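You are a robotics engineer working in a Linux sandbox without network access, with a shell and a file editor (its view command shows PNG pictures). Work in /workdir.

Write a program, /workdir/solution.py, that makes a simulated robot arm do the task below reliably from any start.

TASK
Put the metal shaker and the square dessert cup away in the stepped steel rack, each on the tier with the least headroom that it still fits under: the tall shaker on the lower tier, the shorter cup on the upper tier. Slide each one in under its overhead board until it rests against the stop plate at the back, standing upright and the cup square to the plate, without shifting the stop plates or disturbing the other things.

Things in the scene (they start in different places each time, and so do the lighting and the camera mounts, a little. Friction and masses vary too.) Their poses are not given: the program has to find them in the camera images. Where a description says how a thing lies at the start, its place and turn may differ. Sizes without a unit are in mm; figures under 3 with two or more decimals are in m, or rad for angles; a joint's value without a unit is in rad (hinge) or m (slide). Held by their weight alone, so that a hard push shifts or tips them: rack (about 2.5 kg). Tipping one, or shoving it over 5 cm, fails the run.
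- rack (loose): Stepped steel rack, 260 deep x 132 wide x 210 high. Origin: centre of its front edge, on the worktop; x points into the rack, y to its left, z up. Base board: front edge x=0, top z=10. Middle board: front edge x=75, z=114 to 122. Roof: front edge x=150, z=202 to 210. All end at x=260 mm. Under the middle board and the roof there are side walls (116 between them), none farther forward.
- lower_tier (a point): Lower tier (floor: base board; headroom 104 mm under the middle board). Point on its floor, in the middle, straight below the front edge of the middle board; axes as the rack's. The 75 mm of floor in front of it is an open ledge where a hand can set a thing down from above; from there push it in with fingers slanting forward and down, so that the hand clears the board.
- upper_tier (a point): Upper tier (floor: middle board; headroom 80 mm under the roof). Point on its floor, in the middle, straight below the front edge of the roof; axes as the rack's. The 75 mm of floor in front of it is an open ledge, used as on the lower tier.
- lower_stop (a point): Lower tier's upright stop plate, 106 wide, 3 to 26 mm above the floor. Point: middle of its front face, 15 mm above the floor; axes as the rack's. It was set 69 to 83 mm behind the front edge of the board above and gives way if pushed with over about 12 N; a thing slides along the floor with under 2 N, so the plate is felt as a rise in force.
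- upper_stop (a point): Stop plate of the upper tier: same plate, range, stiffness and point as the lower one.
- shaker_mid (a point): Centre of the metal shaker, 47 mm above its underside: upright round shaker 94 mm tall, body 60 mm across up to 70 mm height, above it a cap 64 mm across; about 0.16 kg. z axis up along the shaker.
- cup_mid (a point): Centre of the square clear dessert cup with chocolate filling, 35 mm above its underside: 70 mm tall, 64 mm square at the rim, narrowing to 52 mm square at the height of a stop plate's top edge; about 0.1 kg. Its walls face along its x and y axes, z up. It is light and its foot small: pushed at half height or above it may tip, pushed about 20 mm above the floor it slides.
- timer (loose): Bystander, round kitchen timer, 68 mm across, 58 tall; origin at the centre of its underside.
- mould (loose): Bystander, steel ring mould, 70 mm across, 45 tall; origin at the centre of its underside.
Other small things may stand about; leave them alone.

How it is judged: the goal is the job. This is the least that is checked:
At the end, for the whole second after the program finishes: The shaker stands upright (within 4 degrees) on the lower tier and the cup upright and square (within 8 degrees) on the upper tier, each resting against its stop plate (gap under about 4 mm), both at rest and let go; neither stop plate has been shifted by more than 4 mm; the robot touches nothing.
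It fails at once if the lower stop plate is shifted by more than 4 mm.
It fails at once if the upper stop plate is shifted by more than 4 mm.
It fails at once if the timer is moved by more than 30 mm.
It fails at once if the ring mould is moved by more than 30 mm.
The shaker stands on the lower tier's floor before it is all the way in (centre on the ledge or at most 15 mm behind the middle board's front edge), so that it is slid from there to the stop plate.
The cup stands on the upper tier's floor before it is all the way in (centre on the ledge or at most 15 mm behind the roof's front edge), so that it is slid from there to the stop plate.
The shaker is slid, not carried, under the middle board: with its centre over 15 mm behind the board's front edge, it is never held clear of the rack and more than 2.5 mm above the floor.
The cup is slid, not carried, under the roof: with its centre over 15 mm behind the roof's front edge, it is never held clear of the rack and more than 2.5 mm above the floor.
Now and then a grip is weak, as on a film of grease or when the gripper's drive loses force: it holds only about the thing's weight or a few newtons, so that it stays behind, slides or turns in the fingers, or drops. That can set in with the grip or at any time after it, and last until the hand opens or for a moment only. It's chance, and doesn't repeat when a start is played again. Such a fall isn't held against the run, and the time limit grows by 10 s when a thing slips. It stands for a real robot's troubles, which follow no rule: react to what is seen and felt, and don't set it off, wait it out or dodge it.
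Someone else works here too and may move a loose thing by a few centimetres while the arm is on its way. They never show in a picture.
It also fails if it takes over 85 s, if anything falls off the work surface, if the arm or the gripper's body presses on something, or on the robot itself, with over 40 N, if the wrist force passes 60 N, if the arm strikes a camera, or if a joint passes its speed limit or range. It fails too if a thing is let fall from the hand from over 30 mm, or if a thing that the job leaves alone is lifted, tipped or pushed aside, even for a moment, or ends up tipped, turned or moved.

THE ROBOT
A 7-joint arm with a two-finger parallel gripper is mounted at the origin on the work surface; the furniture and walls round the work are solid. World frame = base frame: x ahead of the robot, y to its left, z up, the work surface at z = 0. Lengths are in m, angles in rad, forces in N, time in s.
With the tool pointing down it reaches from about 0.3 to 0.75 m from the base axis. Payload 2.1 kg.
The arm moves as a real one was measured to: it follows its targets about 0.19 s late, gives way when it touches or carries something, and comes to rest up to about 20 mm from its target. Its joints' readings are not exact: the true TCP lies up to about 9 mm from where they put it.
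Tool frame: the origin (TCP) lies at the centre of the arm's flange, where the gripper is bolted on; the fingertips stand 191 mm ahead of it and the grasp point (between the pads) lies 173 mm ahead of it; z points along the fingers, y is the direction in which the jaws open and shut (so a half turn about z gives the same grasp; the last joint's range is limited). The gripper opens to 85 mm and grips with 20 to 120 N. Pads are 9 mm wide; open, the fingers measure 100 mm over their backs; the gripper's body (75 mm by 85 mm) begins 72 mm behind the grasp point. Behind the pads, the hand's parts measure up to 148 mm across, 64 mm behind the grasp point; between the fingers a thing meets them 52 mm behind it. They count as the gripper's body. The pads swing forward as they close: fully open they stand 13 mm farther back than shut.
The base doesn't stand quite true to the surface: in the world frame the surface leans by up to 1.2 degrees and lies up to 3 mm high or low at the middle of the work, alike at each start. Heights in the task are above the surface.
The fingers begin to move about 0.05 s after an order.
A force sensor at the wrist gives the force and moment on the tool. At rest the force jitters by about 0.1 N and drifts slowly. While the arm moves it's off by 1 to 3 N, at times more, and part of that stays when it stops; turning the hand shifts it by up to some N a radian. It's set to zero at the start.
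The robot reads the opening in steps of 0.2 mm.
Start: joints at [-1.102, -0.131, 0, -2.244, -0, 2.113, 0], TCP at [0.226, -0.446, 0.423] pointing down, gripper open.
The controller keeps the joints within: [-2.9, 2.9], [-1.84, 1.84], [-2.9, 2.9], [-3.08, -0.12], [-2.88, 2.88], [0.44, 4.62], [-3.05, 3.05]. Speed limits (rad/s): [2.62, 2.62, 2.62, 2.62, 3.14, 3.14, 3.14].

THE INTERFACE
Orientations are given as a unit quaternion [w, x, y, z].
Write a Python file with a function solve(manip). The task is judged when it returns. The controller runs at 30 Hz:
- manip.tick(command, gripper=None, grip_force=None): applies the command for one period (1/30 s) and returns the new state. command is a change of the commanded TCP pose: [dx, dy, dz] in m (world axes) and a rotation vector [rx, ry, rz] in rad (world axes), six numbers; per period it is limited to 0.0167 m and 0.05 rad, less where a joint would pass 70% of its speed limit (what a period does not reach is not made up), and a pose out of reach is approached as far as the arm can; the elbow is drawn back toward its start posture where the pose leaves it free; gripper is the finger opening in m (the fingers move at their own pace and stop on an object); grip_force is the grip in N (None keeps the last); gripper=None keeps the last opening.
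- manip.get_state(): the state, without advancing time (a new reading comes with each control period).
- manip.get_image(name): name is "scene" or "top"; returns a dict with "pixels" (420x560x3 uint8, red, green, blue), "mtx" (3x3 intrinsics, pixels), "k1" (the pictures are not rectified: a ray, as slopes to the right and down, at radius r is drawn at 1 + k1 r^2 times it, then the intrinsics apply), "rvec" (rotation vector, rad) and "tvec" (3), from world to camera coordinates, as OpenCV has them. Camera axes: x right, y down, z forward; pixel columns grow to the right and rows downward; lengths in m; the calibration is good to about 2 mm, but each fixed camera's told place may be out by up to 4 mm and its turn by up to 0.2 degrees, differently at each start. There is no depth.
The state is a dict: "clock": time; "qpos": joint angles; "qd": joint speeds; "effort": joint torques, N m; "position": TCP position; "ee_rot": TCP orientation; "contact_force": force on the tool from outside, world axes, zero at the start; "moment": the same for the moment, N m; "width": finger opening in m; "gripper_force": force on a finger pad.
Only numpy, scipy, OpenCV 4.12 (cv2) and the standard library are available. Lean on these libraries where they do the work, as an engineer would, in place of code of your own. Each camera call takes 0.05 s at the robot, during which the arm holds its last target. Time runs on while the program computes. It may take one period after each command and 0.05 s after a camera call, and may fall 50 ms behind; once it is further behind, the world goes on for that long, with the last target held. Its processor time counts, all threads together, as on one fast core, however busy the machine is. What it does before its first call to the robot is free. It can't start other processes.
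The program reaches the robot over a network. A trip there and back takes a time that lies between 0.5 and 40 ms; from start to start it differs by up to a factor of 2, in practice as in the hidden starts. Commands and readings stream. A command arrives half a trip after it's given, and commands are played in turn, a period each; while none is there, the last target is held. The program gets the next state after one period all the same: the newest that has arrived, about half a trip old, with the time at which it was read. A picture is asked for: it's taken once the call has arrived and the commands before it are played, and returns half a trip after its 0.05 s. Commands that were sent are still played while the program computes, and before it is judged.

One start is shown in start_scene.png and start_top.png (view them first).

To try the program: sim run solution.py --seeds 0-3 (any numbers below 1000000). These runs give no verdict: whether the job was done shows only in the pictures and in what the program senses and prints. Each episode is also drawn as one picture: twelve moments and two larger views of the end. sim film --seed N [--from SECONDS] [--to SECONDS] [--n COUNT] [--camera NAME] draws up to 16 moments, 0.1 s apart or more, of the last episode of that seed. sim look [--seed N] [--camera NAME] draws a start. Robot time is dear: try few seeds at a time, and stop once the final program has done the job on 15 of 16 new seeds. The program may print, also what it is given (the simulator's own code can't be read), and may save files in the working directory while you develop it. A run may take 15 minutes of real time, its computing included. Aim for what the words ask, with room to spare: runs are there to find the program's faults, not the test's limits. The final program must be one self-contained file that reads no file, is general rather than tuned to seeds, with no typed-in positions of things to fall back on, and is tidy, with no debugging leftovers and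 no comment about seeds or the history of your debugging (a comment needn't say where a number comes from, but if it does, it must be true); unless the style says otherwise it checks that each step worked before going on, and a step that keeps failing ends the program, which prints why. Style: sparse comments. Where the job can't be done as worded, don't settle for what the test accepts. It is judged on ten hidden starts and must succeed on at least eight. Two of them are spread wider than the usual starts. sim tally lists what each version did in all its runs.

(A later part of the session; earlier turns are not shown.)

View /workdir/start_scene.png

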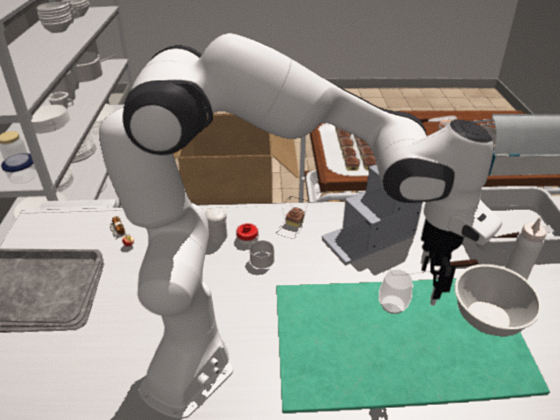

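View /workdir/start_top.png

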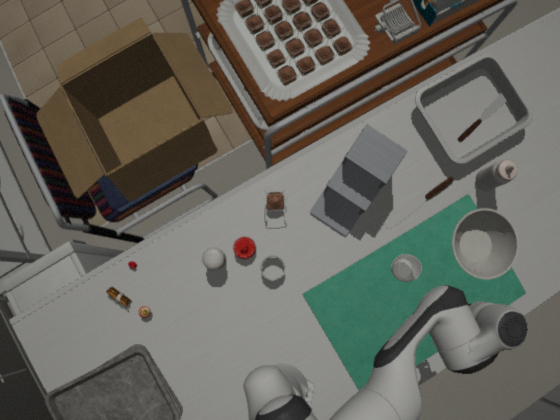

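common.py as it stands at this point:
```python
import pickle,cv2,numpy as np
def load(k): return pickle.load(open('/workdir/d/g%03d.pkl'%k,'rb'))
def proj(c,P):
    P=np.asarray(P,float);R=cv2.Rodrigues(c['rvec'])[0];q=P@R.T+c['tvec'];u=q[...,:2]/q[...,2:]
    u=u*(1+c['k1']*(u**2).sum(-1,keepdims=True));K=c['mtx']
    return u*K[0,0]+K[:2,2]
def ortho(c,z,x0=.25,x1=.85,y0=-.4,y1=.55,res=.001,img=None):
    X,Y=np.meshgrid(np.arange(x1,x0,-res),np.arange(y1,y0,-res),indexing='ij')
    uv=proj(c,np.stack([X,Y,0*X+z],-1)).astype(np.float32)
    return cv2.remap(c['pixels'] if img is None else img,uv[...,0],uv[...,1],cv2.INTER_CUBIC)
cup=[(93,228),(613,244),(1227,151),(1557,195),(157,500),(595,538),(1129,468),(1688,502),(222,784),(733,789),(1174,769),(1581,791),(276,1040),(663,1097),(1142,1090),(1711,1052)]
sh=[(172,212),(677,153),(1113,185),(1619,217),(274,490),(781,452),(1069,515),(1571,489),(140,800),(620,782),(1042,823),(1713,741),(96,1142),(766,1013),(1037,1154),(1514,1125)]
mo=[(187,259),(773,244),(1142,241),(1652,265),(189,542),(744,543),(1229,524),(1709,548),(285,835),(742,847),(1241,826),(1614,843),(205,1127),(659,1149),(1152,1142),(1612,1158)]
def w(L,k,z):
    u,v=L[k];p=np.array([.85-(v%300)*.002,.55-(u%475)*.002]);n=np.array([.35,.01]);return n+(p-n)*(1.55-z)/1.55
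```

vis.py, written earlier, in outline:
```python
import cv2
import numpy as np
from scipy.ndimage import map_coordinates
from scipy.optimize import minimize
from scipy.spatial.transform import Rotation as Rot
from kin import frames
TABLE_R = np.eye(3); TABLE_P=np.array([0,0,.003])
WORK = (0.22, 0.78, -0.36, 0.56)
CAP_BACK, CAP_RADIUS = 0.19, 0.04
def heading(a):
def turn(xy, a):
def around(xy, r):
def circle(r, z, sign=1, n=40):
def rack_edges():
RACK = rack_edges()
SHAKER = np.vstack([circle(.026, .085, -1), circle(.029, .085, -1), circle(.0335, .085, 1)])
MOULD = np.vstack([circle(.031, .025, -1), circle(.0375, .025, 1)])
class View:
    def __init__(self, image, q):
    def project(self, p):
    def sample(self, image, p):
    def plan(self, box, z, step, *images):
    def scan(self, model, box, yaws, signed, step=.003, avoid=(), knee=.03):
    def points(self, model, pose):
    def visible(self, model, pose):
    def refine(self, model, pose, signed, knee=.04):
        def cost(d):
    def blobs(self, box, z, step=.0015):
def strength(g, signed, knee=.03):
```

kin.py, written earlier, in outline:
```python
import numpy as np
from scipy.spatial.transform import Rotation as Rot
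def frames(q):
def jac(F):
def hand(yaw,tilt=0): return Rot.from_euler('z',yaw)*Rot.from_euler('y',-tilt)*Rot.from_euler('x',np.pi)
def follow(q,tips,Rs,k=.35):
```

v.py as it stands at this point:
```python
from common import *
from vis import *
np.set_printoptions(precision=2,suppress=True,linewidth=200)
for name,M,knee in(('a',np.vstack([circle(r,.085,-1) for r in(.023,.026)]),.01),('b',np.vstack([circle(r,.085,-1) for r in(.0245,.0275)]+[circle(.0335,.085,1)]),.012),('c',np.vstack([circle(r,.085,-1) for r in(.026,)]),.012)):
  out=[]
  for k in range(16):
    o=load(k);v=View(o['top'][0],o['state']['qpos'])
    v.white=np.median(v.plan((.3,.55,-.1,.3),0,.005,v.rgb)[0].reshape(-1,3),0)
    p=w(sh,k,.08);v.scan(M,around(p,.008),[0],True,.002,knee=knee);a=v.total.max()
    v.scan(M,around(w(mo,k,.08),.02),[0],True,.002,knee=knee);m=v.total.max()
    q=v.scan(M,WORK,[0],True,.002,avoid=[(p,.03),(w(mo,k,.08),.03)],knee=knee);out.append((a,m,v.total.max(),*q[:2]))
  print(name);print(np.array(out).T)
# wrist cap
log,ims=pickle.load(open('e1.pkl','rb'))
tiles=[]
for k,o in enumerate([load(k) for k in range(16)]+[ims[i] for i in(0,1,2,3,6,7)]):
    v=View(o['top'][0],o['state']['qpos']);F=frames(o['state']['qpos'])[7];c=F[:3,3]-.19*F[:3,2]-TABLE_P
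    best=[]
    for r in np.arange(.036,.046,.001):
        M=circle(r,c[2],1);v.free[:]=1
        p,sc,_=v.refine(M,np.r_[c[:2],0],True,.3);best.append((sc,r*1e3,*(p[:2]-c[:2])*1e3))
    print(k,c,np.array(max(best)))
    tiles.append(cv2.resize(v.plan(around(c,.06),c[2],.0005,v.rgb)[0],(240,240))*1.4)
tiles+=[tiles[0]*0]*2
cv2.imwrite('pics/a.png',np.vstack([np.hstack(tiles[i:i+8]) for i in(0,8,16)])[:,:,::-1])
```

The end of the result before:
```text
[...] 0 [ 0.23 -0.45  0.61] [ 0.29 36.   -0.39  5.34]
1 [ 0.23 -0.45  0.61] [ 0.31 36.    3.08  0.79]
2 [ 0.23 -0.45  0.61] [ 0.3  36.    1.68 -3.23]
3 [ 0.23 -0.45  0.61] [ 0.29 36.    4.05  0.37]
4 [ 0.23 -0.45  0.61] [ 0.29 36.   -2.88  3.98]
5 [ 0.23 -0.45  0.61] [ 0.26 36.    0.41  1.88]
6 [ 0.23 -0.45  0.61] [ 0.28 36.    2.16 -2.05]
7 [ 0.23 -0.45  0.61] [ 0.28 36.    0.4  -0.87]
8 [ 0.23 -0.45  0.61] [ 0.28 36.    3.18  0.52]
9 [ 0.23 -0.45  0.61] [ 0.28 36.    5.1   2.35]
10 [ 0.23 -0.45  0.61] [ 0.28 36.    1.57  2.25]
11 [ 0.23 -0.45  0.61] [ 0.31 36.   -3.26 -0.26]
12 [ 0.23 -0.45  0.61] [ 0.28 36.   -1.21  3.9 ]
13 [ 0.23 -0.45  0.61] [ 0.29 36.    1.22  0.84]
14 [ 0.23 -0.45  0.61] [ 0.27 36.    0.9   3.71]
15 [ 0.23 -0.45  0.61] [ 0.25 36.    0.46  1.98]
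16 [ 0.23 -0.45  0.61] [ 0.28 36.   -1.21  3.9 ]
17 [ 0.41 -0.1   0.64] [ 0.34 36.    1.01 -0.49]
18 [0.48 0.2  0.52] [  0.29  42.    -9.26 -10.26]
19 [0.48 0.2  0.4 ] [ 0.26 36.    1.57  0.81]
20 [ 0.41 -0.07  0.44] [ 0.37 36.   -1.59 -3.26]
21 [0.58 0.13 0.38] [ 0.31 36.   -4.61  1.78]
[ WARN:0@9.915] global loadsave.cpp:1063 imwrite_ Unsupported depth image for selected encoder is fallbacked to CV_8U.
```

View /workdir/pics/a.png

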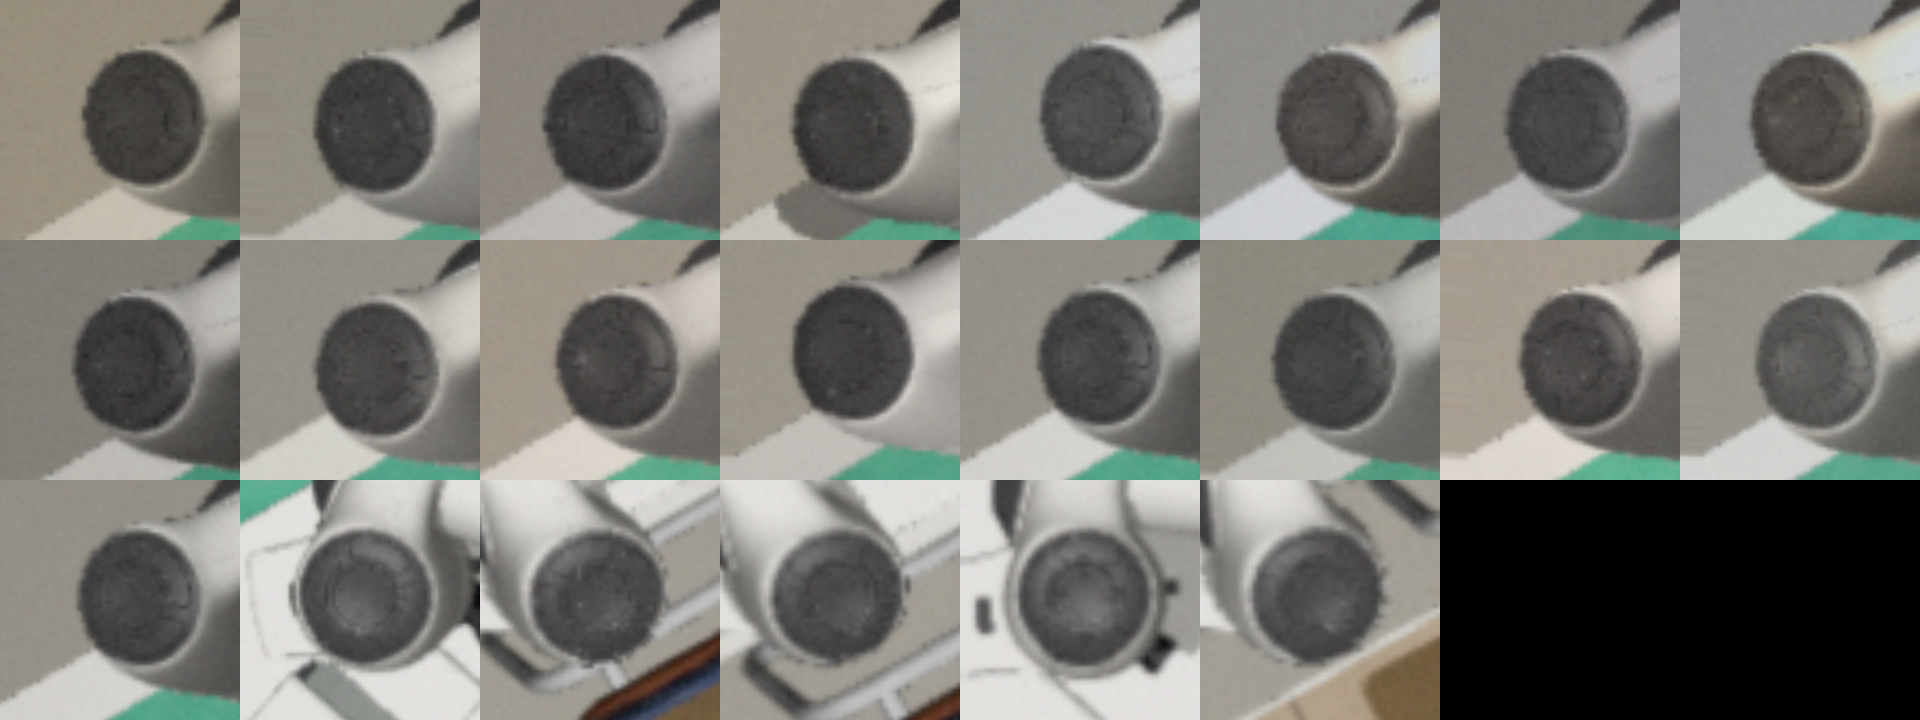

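```bash
cd /workdir; cat > v.py <<'E'
from common import *
from vis import *
from scipy.optimize import least_squares
np.set_printoptions(precision=2,suppress=True,linewidth=200)
def dome(v,box,avoid=()):
    step=.002;pad=18;big=np.array(box)+pad*step*np.array([-1,1,-1,1])
    log,rgb=v.plan(big,.085,step,v.log,v.rgb);rgb=rgb/v.white
    h,w_=np.array(log.shape)-2*pad
    at=lambda r,d:cv2.getRectSubPix(log,(int(w_),int(h)),(pad+(w_-1)/2+r/step*d[1],pad+(h-1)/2+r/step*d[0]))
    D=np.array([at(.019,d)-at(.0285,d) for d in heading(np.arange(24)*np.pi/12)])
    S=np.log(np.clip(D,0,.15)+.01).mean(0);S=np.exp(S)-.01
    plain = ((np.ptp(rgb, axis=2) < .2) & (rgb.mean(2) > .4)).astype(np.float32)
    S*=(cv2.blur(plain,(45,45))>.8)[pad:-pad,pad:-pad]
    for xy,r in avoid: cv2.circle(S,(int((xy[1]-box[2])/step),int((xy[0]-box[0])/step)),int(r/step),0,-1)
    i,j=np.unravel_index(S.argmax(),S.shape);d=np.sort(D[:,i,j])
    return S.max(),box[0]+i*step,box[2]+j*step,d[1],d[-8]
out=[]
for k in range(16):
    o=load(k);v=View(o['top'][0],o['state']['qpos'])
    v.white=np.median(v.plan((.3,.55,-.1,.3),0,.005,v.rgb)[0].reshape(-1,3),0)
    p=w(sh,k,.08);m=w(mo,k,.08)
    a=dome(v,around(p,.01));b=dome(v,around(m,.025));c=dome(v,WORK,[(p,.03),(m,.03)])
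    out.append(np.r_[a[0],b[0],c[0],a[3],b[3],c[3],a[4],b[4],c[1:3]]*100)
print(np.array(out).T)
log,ims=pickle.load(open('e1.pkl','rb'))
obs=[]
def cap(P,F):
    a=np.arange(40)*np.pi/20
    loc=np.c_[P[4]*np.cos(a),0*a,P[5]*np.sin(a)]
    return (Rot.from_euler('z',P[3]).apply(loc)+P[:3])@F[5,:3,:3].T+F[5,:3,3]
P0=np.array([.088,.083,0,0,.033,.033])
data=[(load(k),n) for k in range(16) for n in('top','scene')]+[(ims[i],'top') for i in(1,2,3,6,7)]
for it in range(3):
  obs=[]
  for o,n in data:
    v=View(o[n][0],o['state']['qpos']);F=frames(o['state']['qpos'])
    uv=v.project(cap(P0,F)-TABLE_P);t=np.roll(uv,-1,0)-np.roll(uv,1,0);nn=np.c_[t[:,1],-t[:,0]];nn/=np.linalg.norm(nn,axis=1)[:,None];nn*=np.sign(((uv-uv.mean(0))*nn).sum())
    s=np.arange(-5,5,.1);q=uv[:,None]+nn[:,None]*s[None,:,None];L=map_coordinates(np.exp(v.log),[q[...,1],q[...,0]],order=3);g=np.gradient(L,axis=1)
    obs.append((v,F,uv+nn*s[g.argmax(1)][:,None],nn))
  f=lambda P:np.concatenate([((v.project(cap(P,F)-TABLE_P)-e)*nn).sum(1) for v,F,e,nn in obs])
  P0=least_squares(f,P0,loss='soft_l1',x_scale=[.01,.01,.01,.2,.01,.01]).x;print(P0*1e3)
for (o,n),(v,F,e,nn) in zip(data,obs):
    if n=='top':
        r=least_squares(lambda d:((v.project(cap(P0,F)-TABLE_P+[d[0],d[1],0])-e)*nn).sum(1),[0,0],loss='soft_l1',f_scale=.3,x_scale=.001);print(r.x*1e3,'%.2f'%np.median(abs(r.fun)),end='; ')
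E
OMP_NUM_THREADS=1 python3 v.py
```

```text
[[ 13.48  13.2   14.37  13.6   12.25  12.13  10.88  11.76  14.04  12.68  12.48  11.16  13.57  12.54  13.2   10.96]
 [ 11.47  10.69   6.86  14.65   6.29   6.04   5.03   6.41   5.4    9.09  10.36   4.46   6.9   11.3   12.35   8.7 ]
 [  6.     6.16   5.78   5.87   5.25   5.24   5.94   3.96   6.25   5.22   5.3    5.38   5.22   5.25   6.57   5.65]
 [  9.63   9.89  12.49  11.3    8.65   8.05   6.14   6.52  11.95   8.99   9.19   6.58  10.71   8.54   8.88   7.46]
 [  4.39   4.14   3.07  14.     2.15   0.4    1.68   1.25   0.85   2.59   6.53  -0.67   1.64   8.39   4.26   2.92]
 [  0.27  -0.68  -1.39  -0.35 -14.14  -9.17   0.52  -0.18  -0.91  -0.26   0.22  -1.55  -8.52  -5.51  -0.04   0.25]
 [ 24.42  29.74  39.57  20.39  17.07  22.29  15.7   16.56  24.55  26.84  24.1   25.36  26.18  27.12  26.66  15.09]
 [ 22.01  19.8    8.95  39.02   8.35  11.66   7.79   9.36  11.05  14.5   14.84  13.89  13.41  14.75  27.36  13.93]
 [ 57.6   56.4   56.2   56.4   70.    69.6   52.4   45.4   56.6   51.2   43.8   41.6   70.    56.6   72.2   43.2 ]
 [-14.6   23.6   22.6   23.4   17.2   17.2   22.    -1.6   23.6  -23.8   56.    16.8   17.2   22.6  -14.2   55.6 ]]
[ 84.46  78.5   -1.88 128.95  30.22  32.32]
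[84.61 74.89 -1.31 73.18 29.81 33.14]
[ 85.55  71.5   -0.57 -92.63  31.26  33.84]
[-1.79  3.71] 0.34; [ 1.39 -1.06] 0.36; [ 0.27 -5.16] 0.28; [ 1.98 -1.21] 0.24; [-4.42  2.12] 0.43; [-1.03  0.48] 0.29; [ 0.69 -4.1 ] 0.35; [-1.38 -2.57] 0.30; [ 1.11 -1.2 ] 0.39; [4.09 0.99] 0.30; [0.06 0.6 ] 0.26; [-4.37 -2.09] 0.24; [-1.71  1.99] 0.40; [ 0.11 -1.01] 0.40; [-0.61  2.07] 0.34; [0.11 0.23] 0.40; [ 0.23 -0.47] 0.49; [1.48 0.62] 0.36; [0.67 1.03] 0.40; [-0.28  0.77] 0.40; [0.7  0.15] 0.39;
```

```bash
cd /workdir; mkdir -p looks; time (for s in $(seq 100 159); do f=$(sim look --seed $s --camera top | sed 's/picture: //'); mv $f looks/t$s.png; done); sim tally; python3 -c "
import cv2;print(cv2.imread('looks/t100.png').shape)"
```

```text
version 1, grab.py: 2 runs, on seeds 0-1; peak wrist force 0 N, highest fall 0 mm, largest shift of a thing to be left alone 0 mm
version 2, grab.py: 14 runs, on seeds 2-15; peak wrist force 0 N, highest fall 0 mm, largest shift of a thing to be left alone 0 mm
version 3, exp1.py: 1 runs, on seeds 12; peak wrist force 13 N, highest fall 0 mm, largest shift of a thing to be left alone 0 mm
The program as it stands hasn't run.
(420, 560, 3)

real	5m36.124s
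user	0m3.024s
sys	0m1.282s
```

```bash
cd /workdir; cat >> common.py <<'E'
def stills():
    G=[load(k) for k in range(16)]
    out=[(o['top'][0],o['state']['qpos']) for o in G]
    nom=dict(G[0]['top'][0],rvec=np.mean([o['top'][0]['rvec'] for o in G],0),tvec=np.mean([o['top'][0]['tvec'] for o in G],0))
    return out+[(dict(nom,pixels=cv2.imread('/workdir/looks/t%d.png'%s)[:,:,::-1].copy()),out[0][1]) for s in range(100,160)]
E
cat > v.py <<'E'
from common import *
from vis import *
np.set_printoptions(precision=0,suppress=True,linewidth=250)
def dome(v,box,avoid=()):
    step=.002;pad=22;big=np.array(box)+pad*step*np.array([-1,1,-1,1])
    log,rgb=v.plan(big,.085,step,v.log,v.rgb);rgb=rgb/v.white
    h,w_=np.array(log.shape)-2*pad
    ring=lambda r:np.array([cv2.getRectSubPix(log,(int(w_),int(h)),(pad+(w_-1)/2+r/step*d[1],pad+(h-1)/2+r/step*d[0])) for d in heading(np.arange(24)*np.pi/12)])
    a,b,c,d=ring(.017),ring(.0245),ring(.029),ring(.036)
    S=np.exp(np.log(np.clip(a-c,0,.12)+.01).mean(0))-.01
    soft=(np.clip(a-b,0,.015)/.015*np.clip((.28-(a-b))/.1,0,1)).mean(0)
    rim=(np.clip(d-c,0,.06)/.06).mean(0)
    plain = ((np.ptp(rgb, axis=2) < .2) & (rgb.mean(2) > .4)).astype(np.float32)
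    T=S*(cv2.blur(plain,(45,45))>.8)[pad:-pad,pad:-pad]*(.5+rim)
    out=[]
    for _ in range(2):
        i,j=np.unravel_index(T.argmax(),T.shape);xy=np.array([box[0]+i*step,box[2]+j*step])
        P=rgb[pad+i-16:pad+i+17,pad+j-16:pad+j+17];rr=np.hypot(*np.mgrid[-16:17,-16:17])*2
        warm=np.median((P[...,0]-P[...,2])[(rr>20)&(rr<29)])
        out.append((T.max()*100,S[i,j]*100,soft[i,j]*100,rim[i,j]*100,warm*100,np.std(P.mean(2)[rr<14])*1000,xy))
        cv2.circle(T,(int(j),int(i)),25,0,-1)
    return out
tiles=[]
for k,(im,q) in enumerate(stills()):
    v=View(im,q)
    v.white=np.median(v.plan((.3,.55,-.1,.3),0,.005,v.rgb)[0].reshape(-1,3),0)
    r=dome(v,WORK);print(k,np.array(r[0][:6]),np.array(r[1][:6]))
    t=np.hstack([v.plan(around(a[-1],.048),.085,.0012,v.rgb)[0][:80,:80]/v.white*190 for a in r]).clip(0,255).astype(np.uint8);cv2.putText(t,str(k),(0,12),0,.45,(255,0,0));tiles.append(t)
tiles+=[t*0]*4
cv2.imwrite('pics/a.png',np.vstack([np.hstack(tiles[i:i+10]) for i in range(0,80,10)])[:,:,::-1])
E
OMP_NUM_THREADS=1 python3 v.py
```

View /workdir/pics/a.png

```text
0 [ 15.  12. 100.  74.   4.  24.] [10. 10. 83. 49.  0.  5.]
1 [ 14.  12. 100.  69.   3.  43.] [10. 10. 80. 51.  0.  5.]
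2 [ 18.  12.  70. 100.   3.  32.] [ 7.  8. 45. 39.  0.  5.]
3 [ 15.  12. 100.  75.   3.  28.] [13. 12. 60. 62.  1.  5.]
4 [ 16.  11. 100.  90.   6.  22.] [ 6.  6. 55. 43.  0.  3.]
5 [13. 10. 89. 81. 10. 15.] [ 6.  6. 69. 45.  0.  4.]
6 [ 11.  10. 100.  61.   3.  15.] [ 5.  7. 75. 24.  1. 74.]
7 [ 12.  11. 100.  67.  15.  20.] [ 7.  7. 63. 43.  1.  3.]
8 [17. 12. 99. 91.  6. 24.] [ 7.  5. 36. 69.  2. 19.]
9 [ 13.  11. 100.  65.   6.  10.] [ 8.  8. 62. 48.  0.  3.]
10 [15. 11. 98. 79.  3. 34.] [ 9.  9. 75. 53.  0.  4.]
11 [11.  9. 76. 65.  3. 17.] [ 6.  7. 95. 43.  0. 40.]
12 [16. 12. 95. 82.  4. 16.] [ 6.  7. 62. 47.  0.  3.]
13 [ 17.  11.  85. 100.   3.  25.] [11. 11. 92. 50.  0.  4.]
14 [12. 12. 96. 50.  3. 37.] [11. 11. 85. 51.  0.  3.]
15 [12. 10. 96. 65.  4. 17.] [ 8.  9. 62. 41.  0.  3.]
16 [ 16.  11. 100.  93.   9.  19.] [11. 11. 89. 59.  2.  3.]
17 [ 15.  12. 100.  73.   6.  17.] [12. 10. 87. 62.  1.  3.]
18 [16. 12. 82. 85.  2. 45.] [13. 11. 90. 67.  0.  5.]
19 [ 16.  12. 100.  85.   3.   7.] [11.  9. 76. 70.  0.  4.]
20 [17. 12. 90. 91.  3. 37.] [ 7.  8. 59. 33.  0.  4.]
21 [14. 11. 95. 75.  5. 17.] [ 7.  7. 60. 49.  0.  3.]
22 [ 12.  11. 100.  61.   3.  17.] [ 8.  8. 93. 44.  0. 49.]
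23 [14. 10. 88. 89.  6. 19.] [11. 11. 88. 47.  0.  4.]
24 [16. 12. 90. 82.  3. 39.] [10. 10. 85. 53.  0.  5.]
25 [15. 12. 89. 76.  6. 19.] [ 6.  8. 69. 33.  0.  3.]
26 [  9.   9. 100.  48.   3.  22.] [ 7.  7. 82. 40.  0. 45.]
27 [11. 11. 92. 52.  0. 23.] [  6.   6.  70.  43.  -4. 101.]
28 [17. 12. 95. 90.  3. 20.] [14. 12. 79. 72.  0.  5.]
29 [ 17.  12. 100.  95.   3.   9.] [ 7.  6. 43. 72.  2. 21.]
30 [10.  9. 97. 61.  5. 16.] [ 7.  7. 56. 47.  0.  4.]
31 [13. 11. 97. 71.  5. 12.] [ 5.  6. 53. 40.  0.  3.]
32 [ 12.  10. 100.  67.   8.  18.] [ 6.  7. 56. 45.  0.  3.]
33 [11. 12. 71. 43. -9. 27.] [  7.   5.  55.  78. -10. 122.]
34 [ 16.  12. 100.  84.   6.  22.] [11. 10. 86. 63.  1.  4.]
35 [16. 12. 68. 86.  3. 16.] [ 9.  9. 64. 41.  0.  3.]
36 [13. 10. 94. 80.  4. 10.] [ 6.  5. 43. 68.  1. 12.]
37 [13. 11. 89. 76.  3. 33.] [12. 11. 67. 58.  0.  5.]
38 [15. 11. 83. 86.  4. 25.] [ 9.  9. 72. 48. -1.  4.]
39 [ 9. 10. 98. 37.  3. 16.] [ 6.  5. 33. 67.  0.  8.]
40 [16. 12. 78. 83.  3. 19.] [ 5.  6. 42. 35. -0.  4.]
41 [15. 11. 88. 88. 11. 14.] [ 8.  8. 63. 48.  0.  4.]
42 [13. 11. 83. 74.  4. 19.] [13. 11. 89. 63.  1.  3.]
43 [17. 12. 96. 98.  3. 22.] [ 5.  5. 39. 60.  1. 14.]
44 [14. 12. 99. 68.  3. 20.] [11. 11. 91. 55.  0.  4.]
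45 [13. 12. 99. 61.  3. 34.] [11. 11. 68. 55.  0.  6.]
46 [ 14.  12. 100.  64.   2.   9.] [12. 11. 92. 59. -0. 10.]
47 [16. 12. 75. 86.  9. 26.] [13. 12. 89. 64.  1.  4.]
48 [ 14.  10. 100. 100.   4.  28.] [  7.   8.  58.  32.   0. 127.]
49 [13. 12. 96. 63.  3. 13.] [ 7. 10. 78. 18. -2.  8.]
50 [ 14.  12. 100.  67.   6.  18.] [12. 12. 90. 53. -0.  3.]
51 [14. 11. 77. 75.  3. 32.] [13. 12. 47. 55.  1.  6.]
52 [ 16.  11. 100.  95.   4.  20.] [ 4.  4. 38. 45.  0.  4.]
53 [ 12.  11. 100.  57.   9.  23.] [10.  9. 78. 54.  1.  4.]
54 [ 17.  12. 100.  97.   3.  28.] [ 8.  8. 68. 53. -0.  4.]
55 [15. 12. 79. 81.  3. 29.] [14. 11. 77. 77.  0.  4.]
56 [ 8.  9. 94. 41.  3. 27.] [ 6.  6. 35. 60.  0.  6.]
57 [ 9.  9. 91. 50.  3. 19.] [ 5.  4. 79. 68. -0. 21.]
58 [15. 11. 96. 87.  8. 11.] [ 8.  8. 60. 46.  0.  3.]
59 [12. 11. 72. 60.  3. 29.] [11. 11. 87. 54.  0.  4.]
60 [16. 11. 99. 93.  7. 12.] [10.  9. 81. 56.  0.  3.]
61 [16. 12. 77. 90.  9. 19.] [ 6.  7. 52. 46.  0.  4.]
62 [14. 12. 48. 66.  0.  7.] [ 13.  11. 100.  69.   3.  30.]
63 [15. 12. 91. 79.  5. 24.] [ 9. 10. 69. 47. -1.  4.]
64 [17. 12. 78. 92.  3. 28.] [11. 10. 82. 58.  0.  3.]
65 [17. 11. 75. 95.  4. 19.] [ 6.  7. 54. 48. -0.  4.]
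66 [10. 10. 83. 51.  0.  3.] [ 9.  8. 80. 61.  2. 19.]
67 [ 8.  7. 82. 62.  2. 25.] [ 6.  7. 69. 31.  4. 89.]
68 [ 17.  12. 100. 100.  10.  12.] [ 6.  5. 39. 75.  4. 26.]
69 [ 14.  12. 100.  71.   3.  33.] [11. 10. 88. 56.  0.  4.]
70 [11.  9. 84. 80.  3. 95.] [ 4.  5. 79. 33. -0. 13.]
71 [11. 11. 99. 51.  5. 34.] [10.  9. 75. 54.  0.  4.]
72 [12.  9. 88. 84.  3. 22.] [ 5.  5. 41. 66.  0.  5.]
73 [16. 12. 97. 90.  2. 22.] [13. 11. 58. 64.  0.  4.]
74 [16. 11. 99. 88.  3. 17.] [ 8.  8. 67. 49.  0.  4.]
75 [ 18.  12.  96. 100.  11.  22.] [10. 10. 71. 55. -2.  3.]
```

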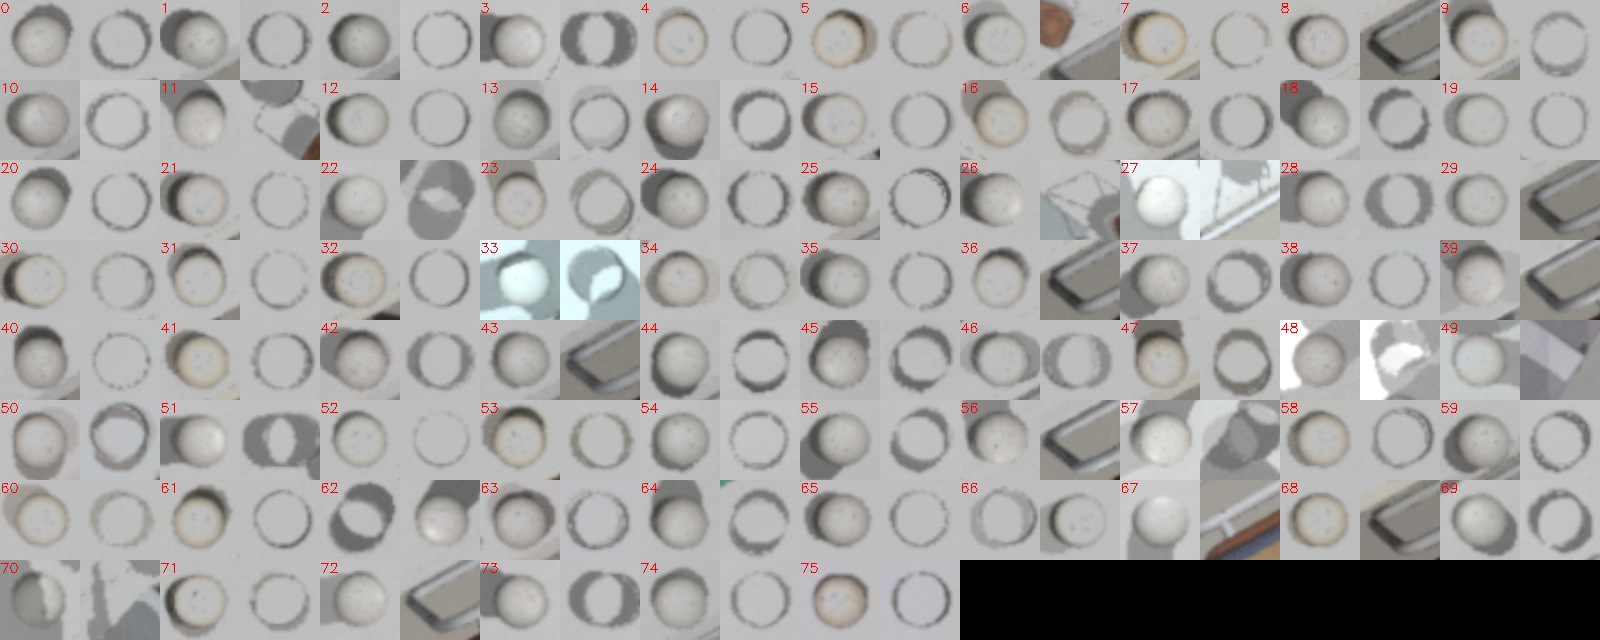

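```bash
cd /workdir; cat > v.py <<'E'
from common import *
S=stills()
ims=[ortho(S[k][0],0,x0=.22,res=.002).copy() for k in(22,26,27,33,39,48,49,56,57,62,67,70)]
cv2.imwrite('pics/a.png',np.vstack([np.hstack(ims[i:i+4]) for i in range(0,12,4)])[:,:,::-1])
E
python3 v.py
```

View /workdir/pics/a.png

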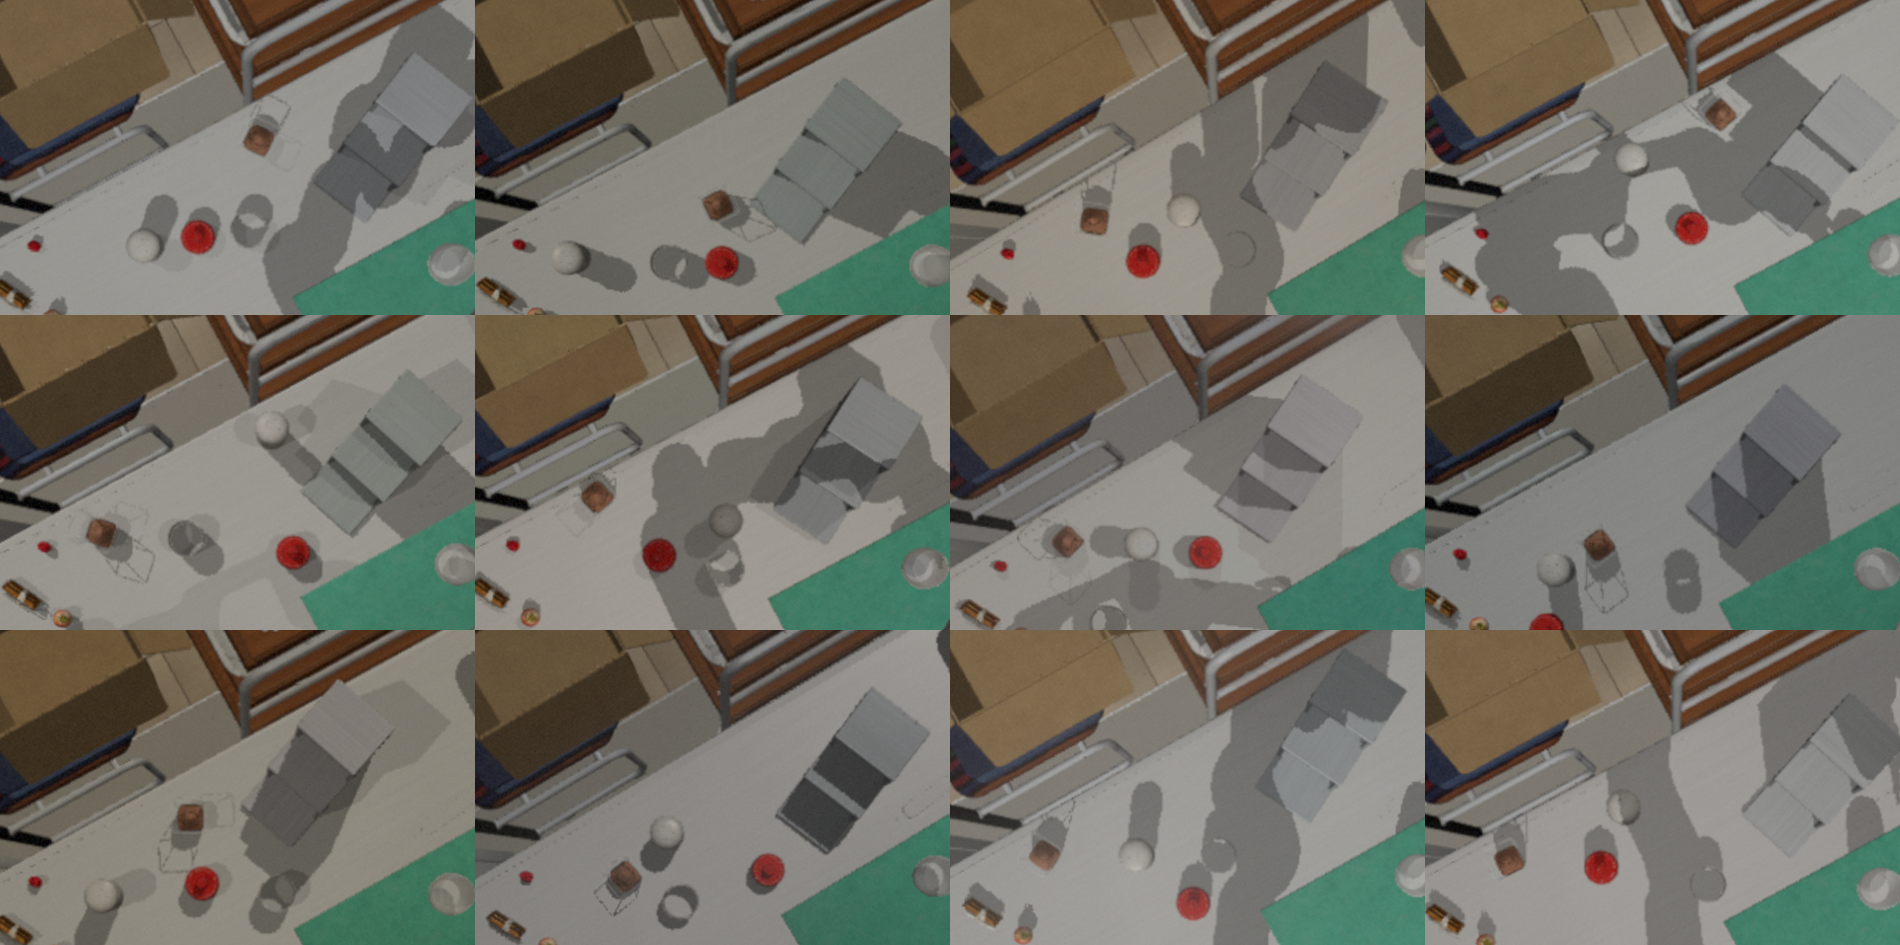

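```bash
cd /workdir; cat > v.py <<'E'
from kin import *
np.set_printoptions(precision=2,suppress=True,linewidth=200)
def H(yaw,tilt=0,lean=0): return Rot.from_euler('ZXY',[yaw,lean,-tilt])*Rot.from_euler('x',np.pi)
def go(q,a,b,T,B=0):
    u=np.linspace(0,1,int(T*30));u=u*u*(3-2*u);P=a+(b-a)*u[:,None];P[:,5]-=B*np.sin(np.pi*u)
    return follow(q,P[:,:3],[H(*p[3:]) for p in P])
for lean,dl in((0,0),(-.2,-.2),(-.3,-.3)):
 print('lean',lean)
 for x,y,yaw in((.46,-.12,-.65),(.43,-.165,-.53),(.5,-.165,-.53),(.43,-.065,-.76),(.5,-.065,-.76),(.41,-.19,-.45),(.41,-.04,-.45),(.52,-.19,-.45),(.41,-.04,-.9)):
    d=np.array([np.cos(yaw),np.sin(yaw),0]);o=np.array([x,y,0]);W=lambda x,z,*r:np.r_[o+d*x+[0,0,z],r]
    t=.98
    w=[W(.1,.22,yaw,0,0),W(.02,.2,yaw,t,lean),W(.06,.142,yaw,t,lean),W(.18,.142,yaw,t,lean),W(-.015,.142,yaw+dl,t,0),W(-.015,.042,yaw+dl,t,0),W(.1,.04,yaw+dl,t,0)]
    q=seg(Q0,w[0][:3],hand(yaw),3,3)[-1];Q=[]
    for i,T in enumerate((2.5,1,4,1.5,1,4)):
        Q.append(go(q,w[i],w[i+1],T,.4*(i==0)));q=Q[-1][-1]
    A=np.vstack(Q);print(x,y,yaw,'min',A.min(0),'max',A.max(0),'flip speed %.2f'%(abs(np.diff(Q[0],axis=0))*30/VM).max(),'%.2f'%(abs(np.diff(Q[3],axis=0))*30/VM).max())
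E
python3 v.py
```

```text
lean 0
0.46 -0.12 -0.65 min [-0.4  -0.37 -0.02 -2.88 -2.54  2.1   0.33] max [-0.09  0.29  0.17 -2.02 -0.01  2.76  2.96] flip speed 0.53 0.22
0.43 -0.165 -0.53 min [-0.57 -0.41 -0.17 -2.93 -2.89  2.11  0.14] max [-0.2   0.26  0.18 -2.06 -0.    2.96  3.07] flip speed 0.85 0.24
0.5 -0.165 -0.53 min [-0.42 -0.2  -0.09 -2.73 -2.79  2.04  0.19] max [-0.23  0.38  0.07 -1.8  -0.02  2.89  3.01] flip speed 0.71 0.25
0.43 -0.065 -0.76 min [-0.36 -0.49 -0.04 -2.95 -2.25  2.13  0.49] max [ 0.13  0.23  0.29 -2.19  0.01  2.6   2.92] flip speed 0.39 0.19
0.5 -0.065 -0.76 min [-0.32 -0.24 -0.03 -2.74 -2.18  2.08  0.54] max [ 0.11  0.35  0.13 -1.95 -0.01  2.62  2.83] flip speed 0.40 0.19
0.41 -0.19 -0.45 min [-0.75 -0.46 -0.43 -2.96 -3.13  2.11  0.02] max [-0.04  0.25  0.23 -2.08 -0.    3.08  3.15] flip speed 1.20 0.24
0.41 -0.04 -0.45 min [-0.44 -0.62 -0.03 -3.08 -2.62  2.14  0.27] max [ 0.1   0.18  0.37 -2.24  0.01  2.96  3.03] flip speed 0.78 0.22
0.52 -0.19 -0.45 min [-0.43 -0.11 -0.15 -2.64 -2.97  2.    0.1 ] max [-0.22  0.44  0.07 -1.67 -0.03  2.99  3.07] flip speed 0.91 0.27
0.41 -0.04 -0.9 min [-0.36 -0.5  -0.05 -2.91 -1.99  2.09  0.64] max [ 0.27  0.21  0.4  -2.3   0.02  2.48  2.88] flip speed 0.32 0.18
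lean -0.2
0.46 -0.12 -0.65 min [-0.4  -0.34 -0.02 -2.84 -2.19  2.1   0.33] max [-0.01  0.32  0.17 -2.02 -0.01  2.63  2.88] flip speed 0.36 0.21
0.43 -0.165 -0.53 min [-0.47 -0.42 -0.03 -2.93 -2.53  2.11  0.14] max [-0.19  0.28  0.2  -2.06 -0.    2.8   2.99] flip speed 0.52 0.23
0.5 -0.165 -0.53 min [-0.42 -0.21 -0.04 -2.73 -2.42  2.04  0.19] max [-0.18  0.4   0.07 -1.8  -0.02  2.77  2.91] flip speed 0.46 0.24
0.43 -0.065 -0.76 min [-0.36 -0.41 -0.04 -2.86 -1.94  2.09  0.49] max [ 0.21  0.28  0.28 -2.19  0.01  2.49  2.86] flip speed 0.29 0.17
0.5 -0.065 -0.76 min [-0.32 -0.18 -0.04 -2.65 -1.86  2.04  0.54] max [ 0.18  0.4   0.13 -1.95 -0.01  2.5   2.76] flip speed 0.30 0.16
0.41 -0.19 -0.45 min [-0.59 -0.45 -0.18 -2.96 -2.78  2.11  0.02] max [-0.24  0.25  0.22 -2.08 -0.    2.92  3.06] flip speed 0.69 0.24
0.41 -0.04 -0.45 min [-0.28 -0.61 -0.03 -3.05 -2.27  2.14  0.27] max [ 0.19  0.21  0.34 -2.24  0.01  2.74  2.96] flip speed 0.39 0.21
0.52 -0.19 -0.45 min [-0.43 -0.13 -0.1  -2.65 -2.59  2.    0.1 ] max [-0.19  0.44  0.07 -1.67 -0.03  2.86  2.94] flip speed 0.56 0.26
0.41 -0.04 -0.9 min [-0.36 -0.38 -0.05 -2.82 -1.75  1.99  0.64] max [ 0.33  0.27  0.36 -2.3   0.02  2.37  2.84] flip speed 0.25 0.18
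lean -0.3
0.46 -0.12 -0.65 min [-0.4  -0.32 -0.03 -2.8  -2.07  2.1   0.33] max [ 0.03  0.34  0.18 -2.02 -0.01  2.56  2.85] flip speed 0.32 0.19
0.43 -0.165 -0.53 min [-0.47 -0.42 -0.02 -2.92 -2.4   2.11  0.14] max [-0.15  0.29  0.2  -2.06 -0.    2.72  2.95] flip speed 0.42 0.22
0.5 -0.165 -0.53 min [-0.42 -0.2  -0.03 -2.72 -2.28  2.04  0.19] max [-0.14  0.41  0.07 -1.8  -0.02  2.7   2.86] flip speed 0.39 0.23
0.43 -0.065 -0.76 min [-0.36 -0.37 -0.04 -2.82 -1.86  2.05  0.49] max [ 0.24  0.3   0.28 -2.19  0.01  2.42  2.83] flip speed 0.28 0.17
0.5 -0.065 -0.76 min [-0.32 -0.15 -0.04 -2.61 -1.77  2.    0.54] max [ 0.21  0.42  0.13 -1.95 -0.01  2.44  2.74] flip speed 0.28 0.15
0.41 -0.19 -0.45 min [-0.54 -0.45 -0.09 -2.96 -2.65  2.11  0.02] max [-0.26  0.26  0.22 -2.08 -0.    2.84  3.02] flip speed 0.56 0.23
0.41 -0.04 -0.45 min [-0.28 -0.59 -0.03 -3.01 -2.17  2.14  0.27] max [ 0.24  0.23  0.34 -2.24  0.01  2.63  2.93] flip speed 0.31 0.19
0.52 -0.19 -0.45 min [-0.43 -0.13 -0.08 -2.65 -2.47  2.    0.1 ] max [-0.17  0.45  0.07 -1.67 -0.03  2.79  2.89] flip speed 0.46 0.25
0.41 -0.04 -0.9 min [-0.36 -0.32 -0.05 -2.78 -1.67  1.94  0.64] max [ 0.35  0.3   0.35 -2.29  0.02  2.31  2.82] flip speed 0.25 0.18
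```

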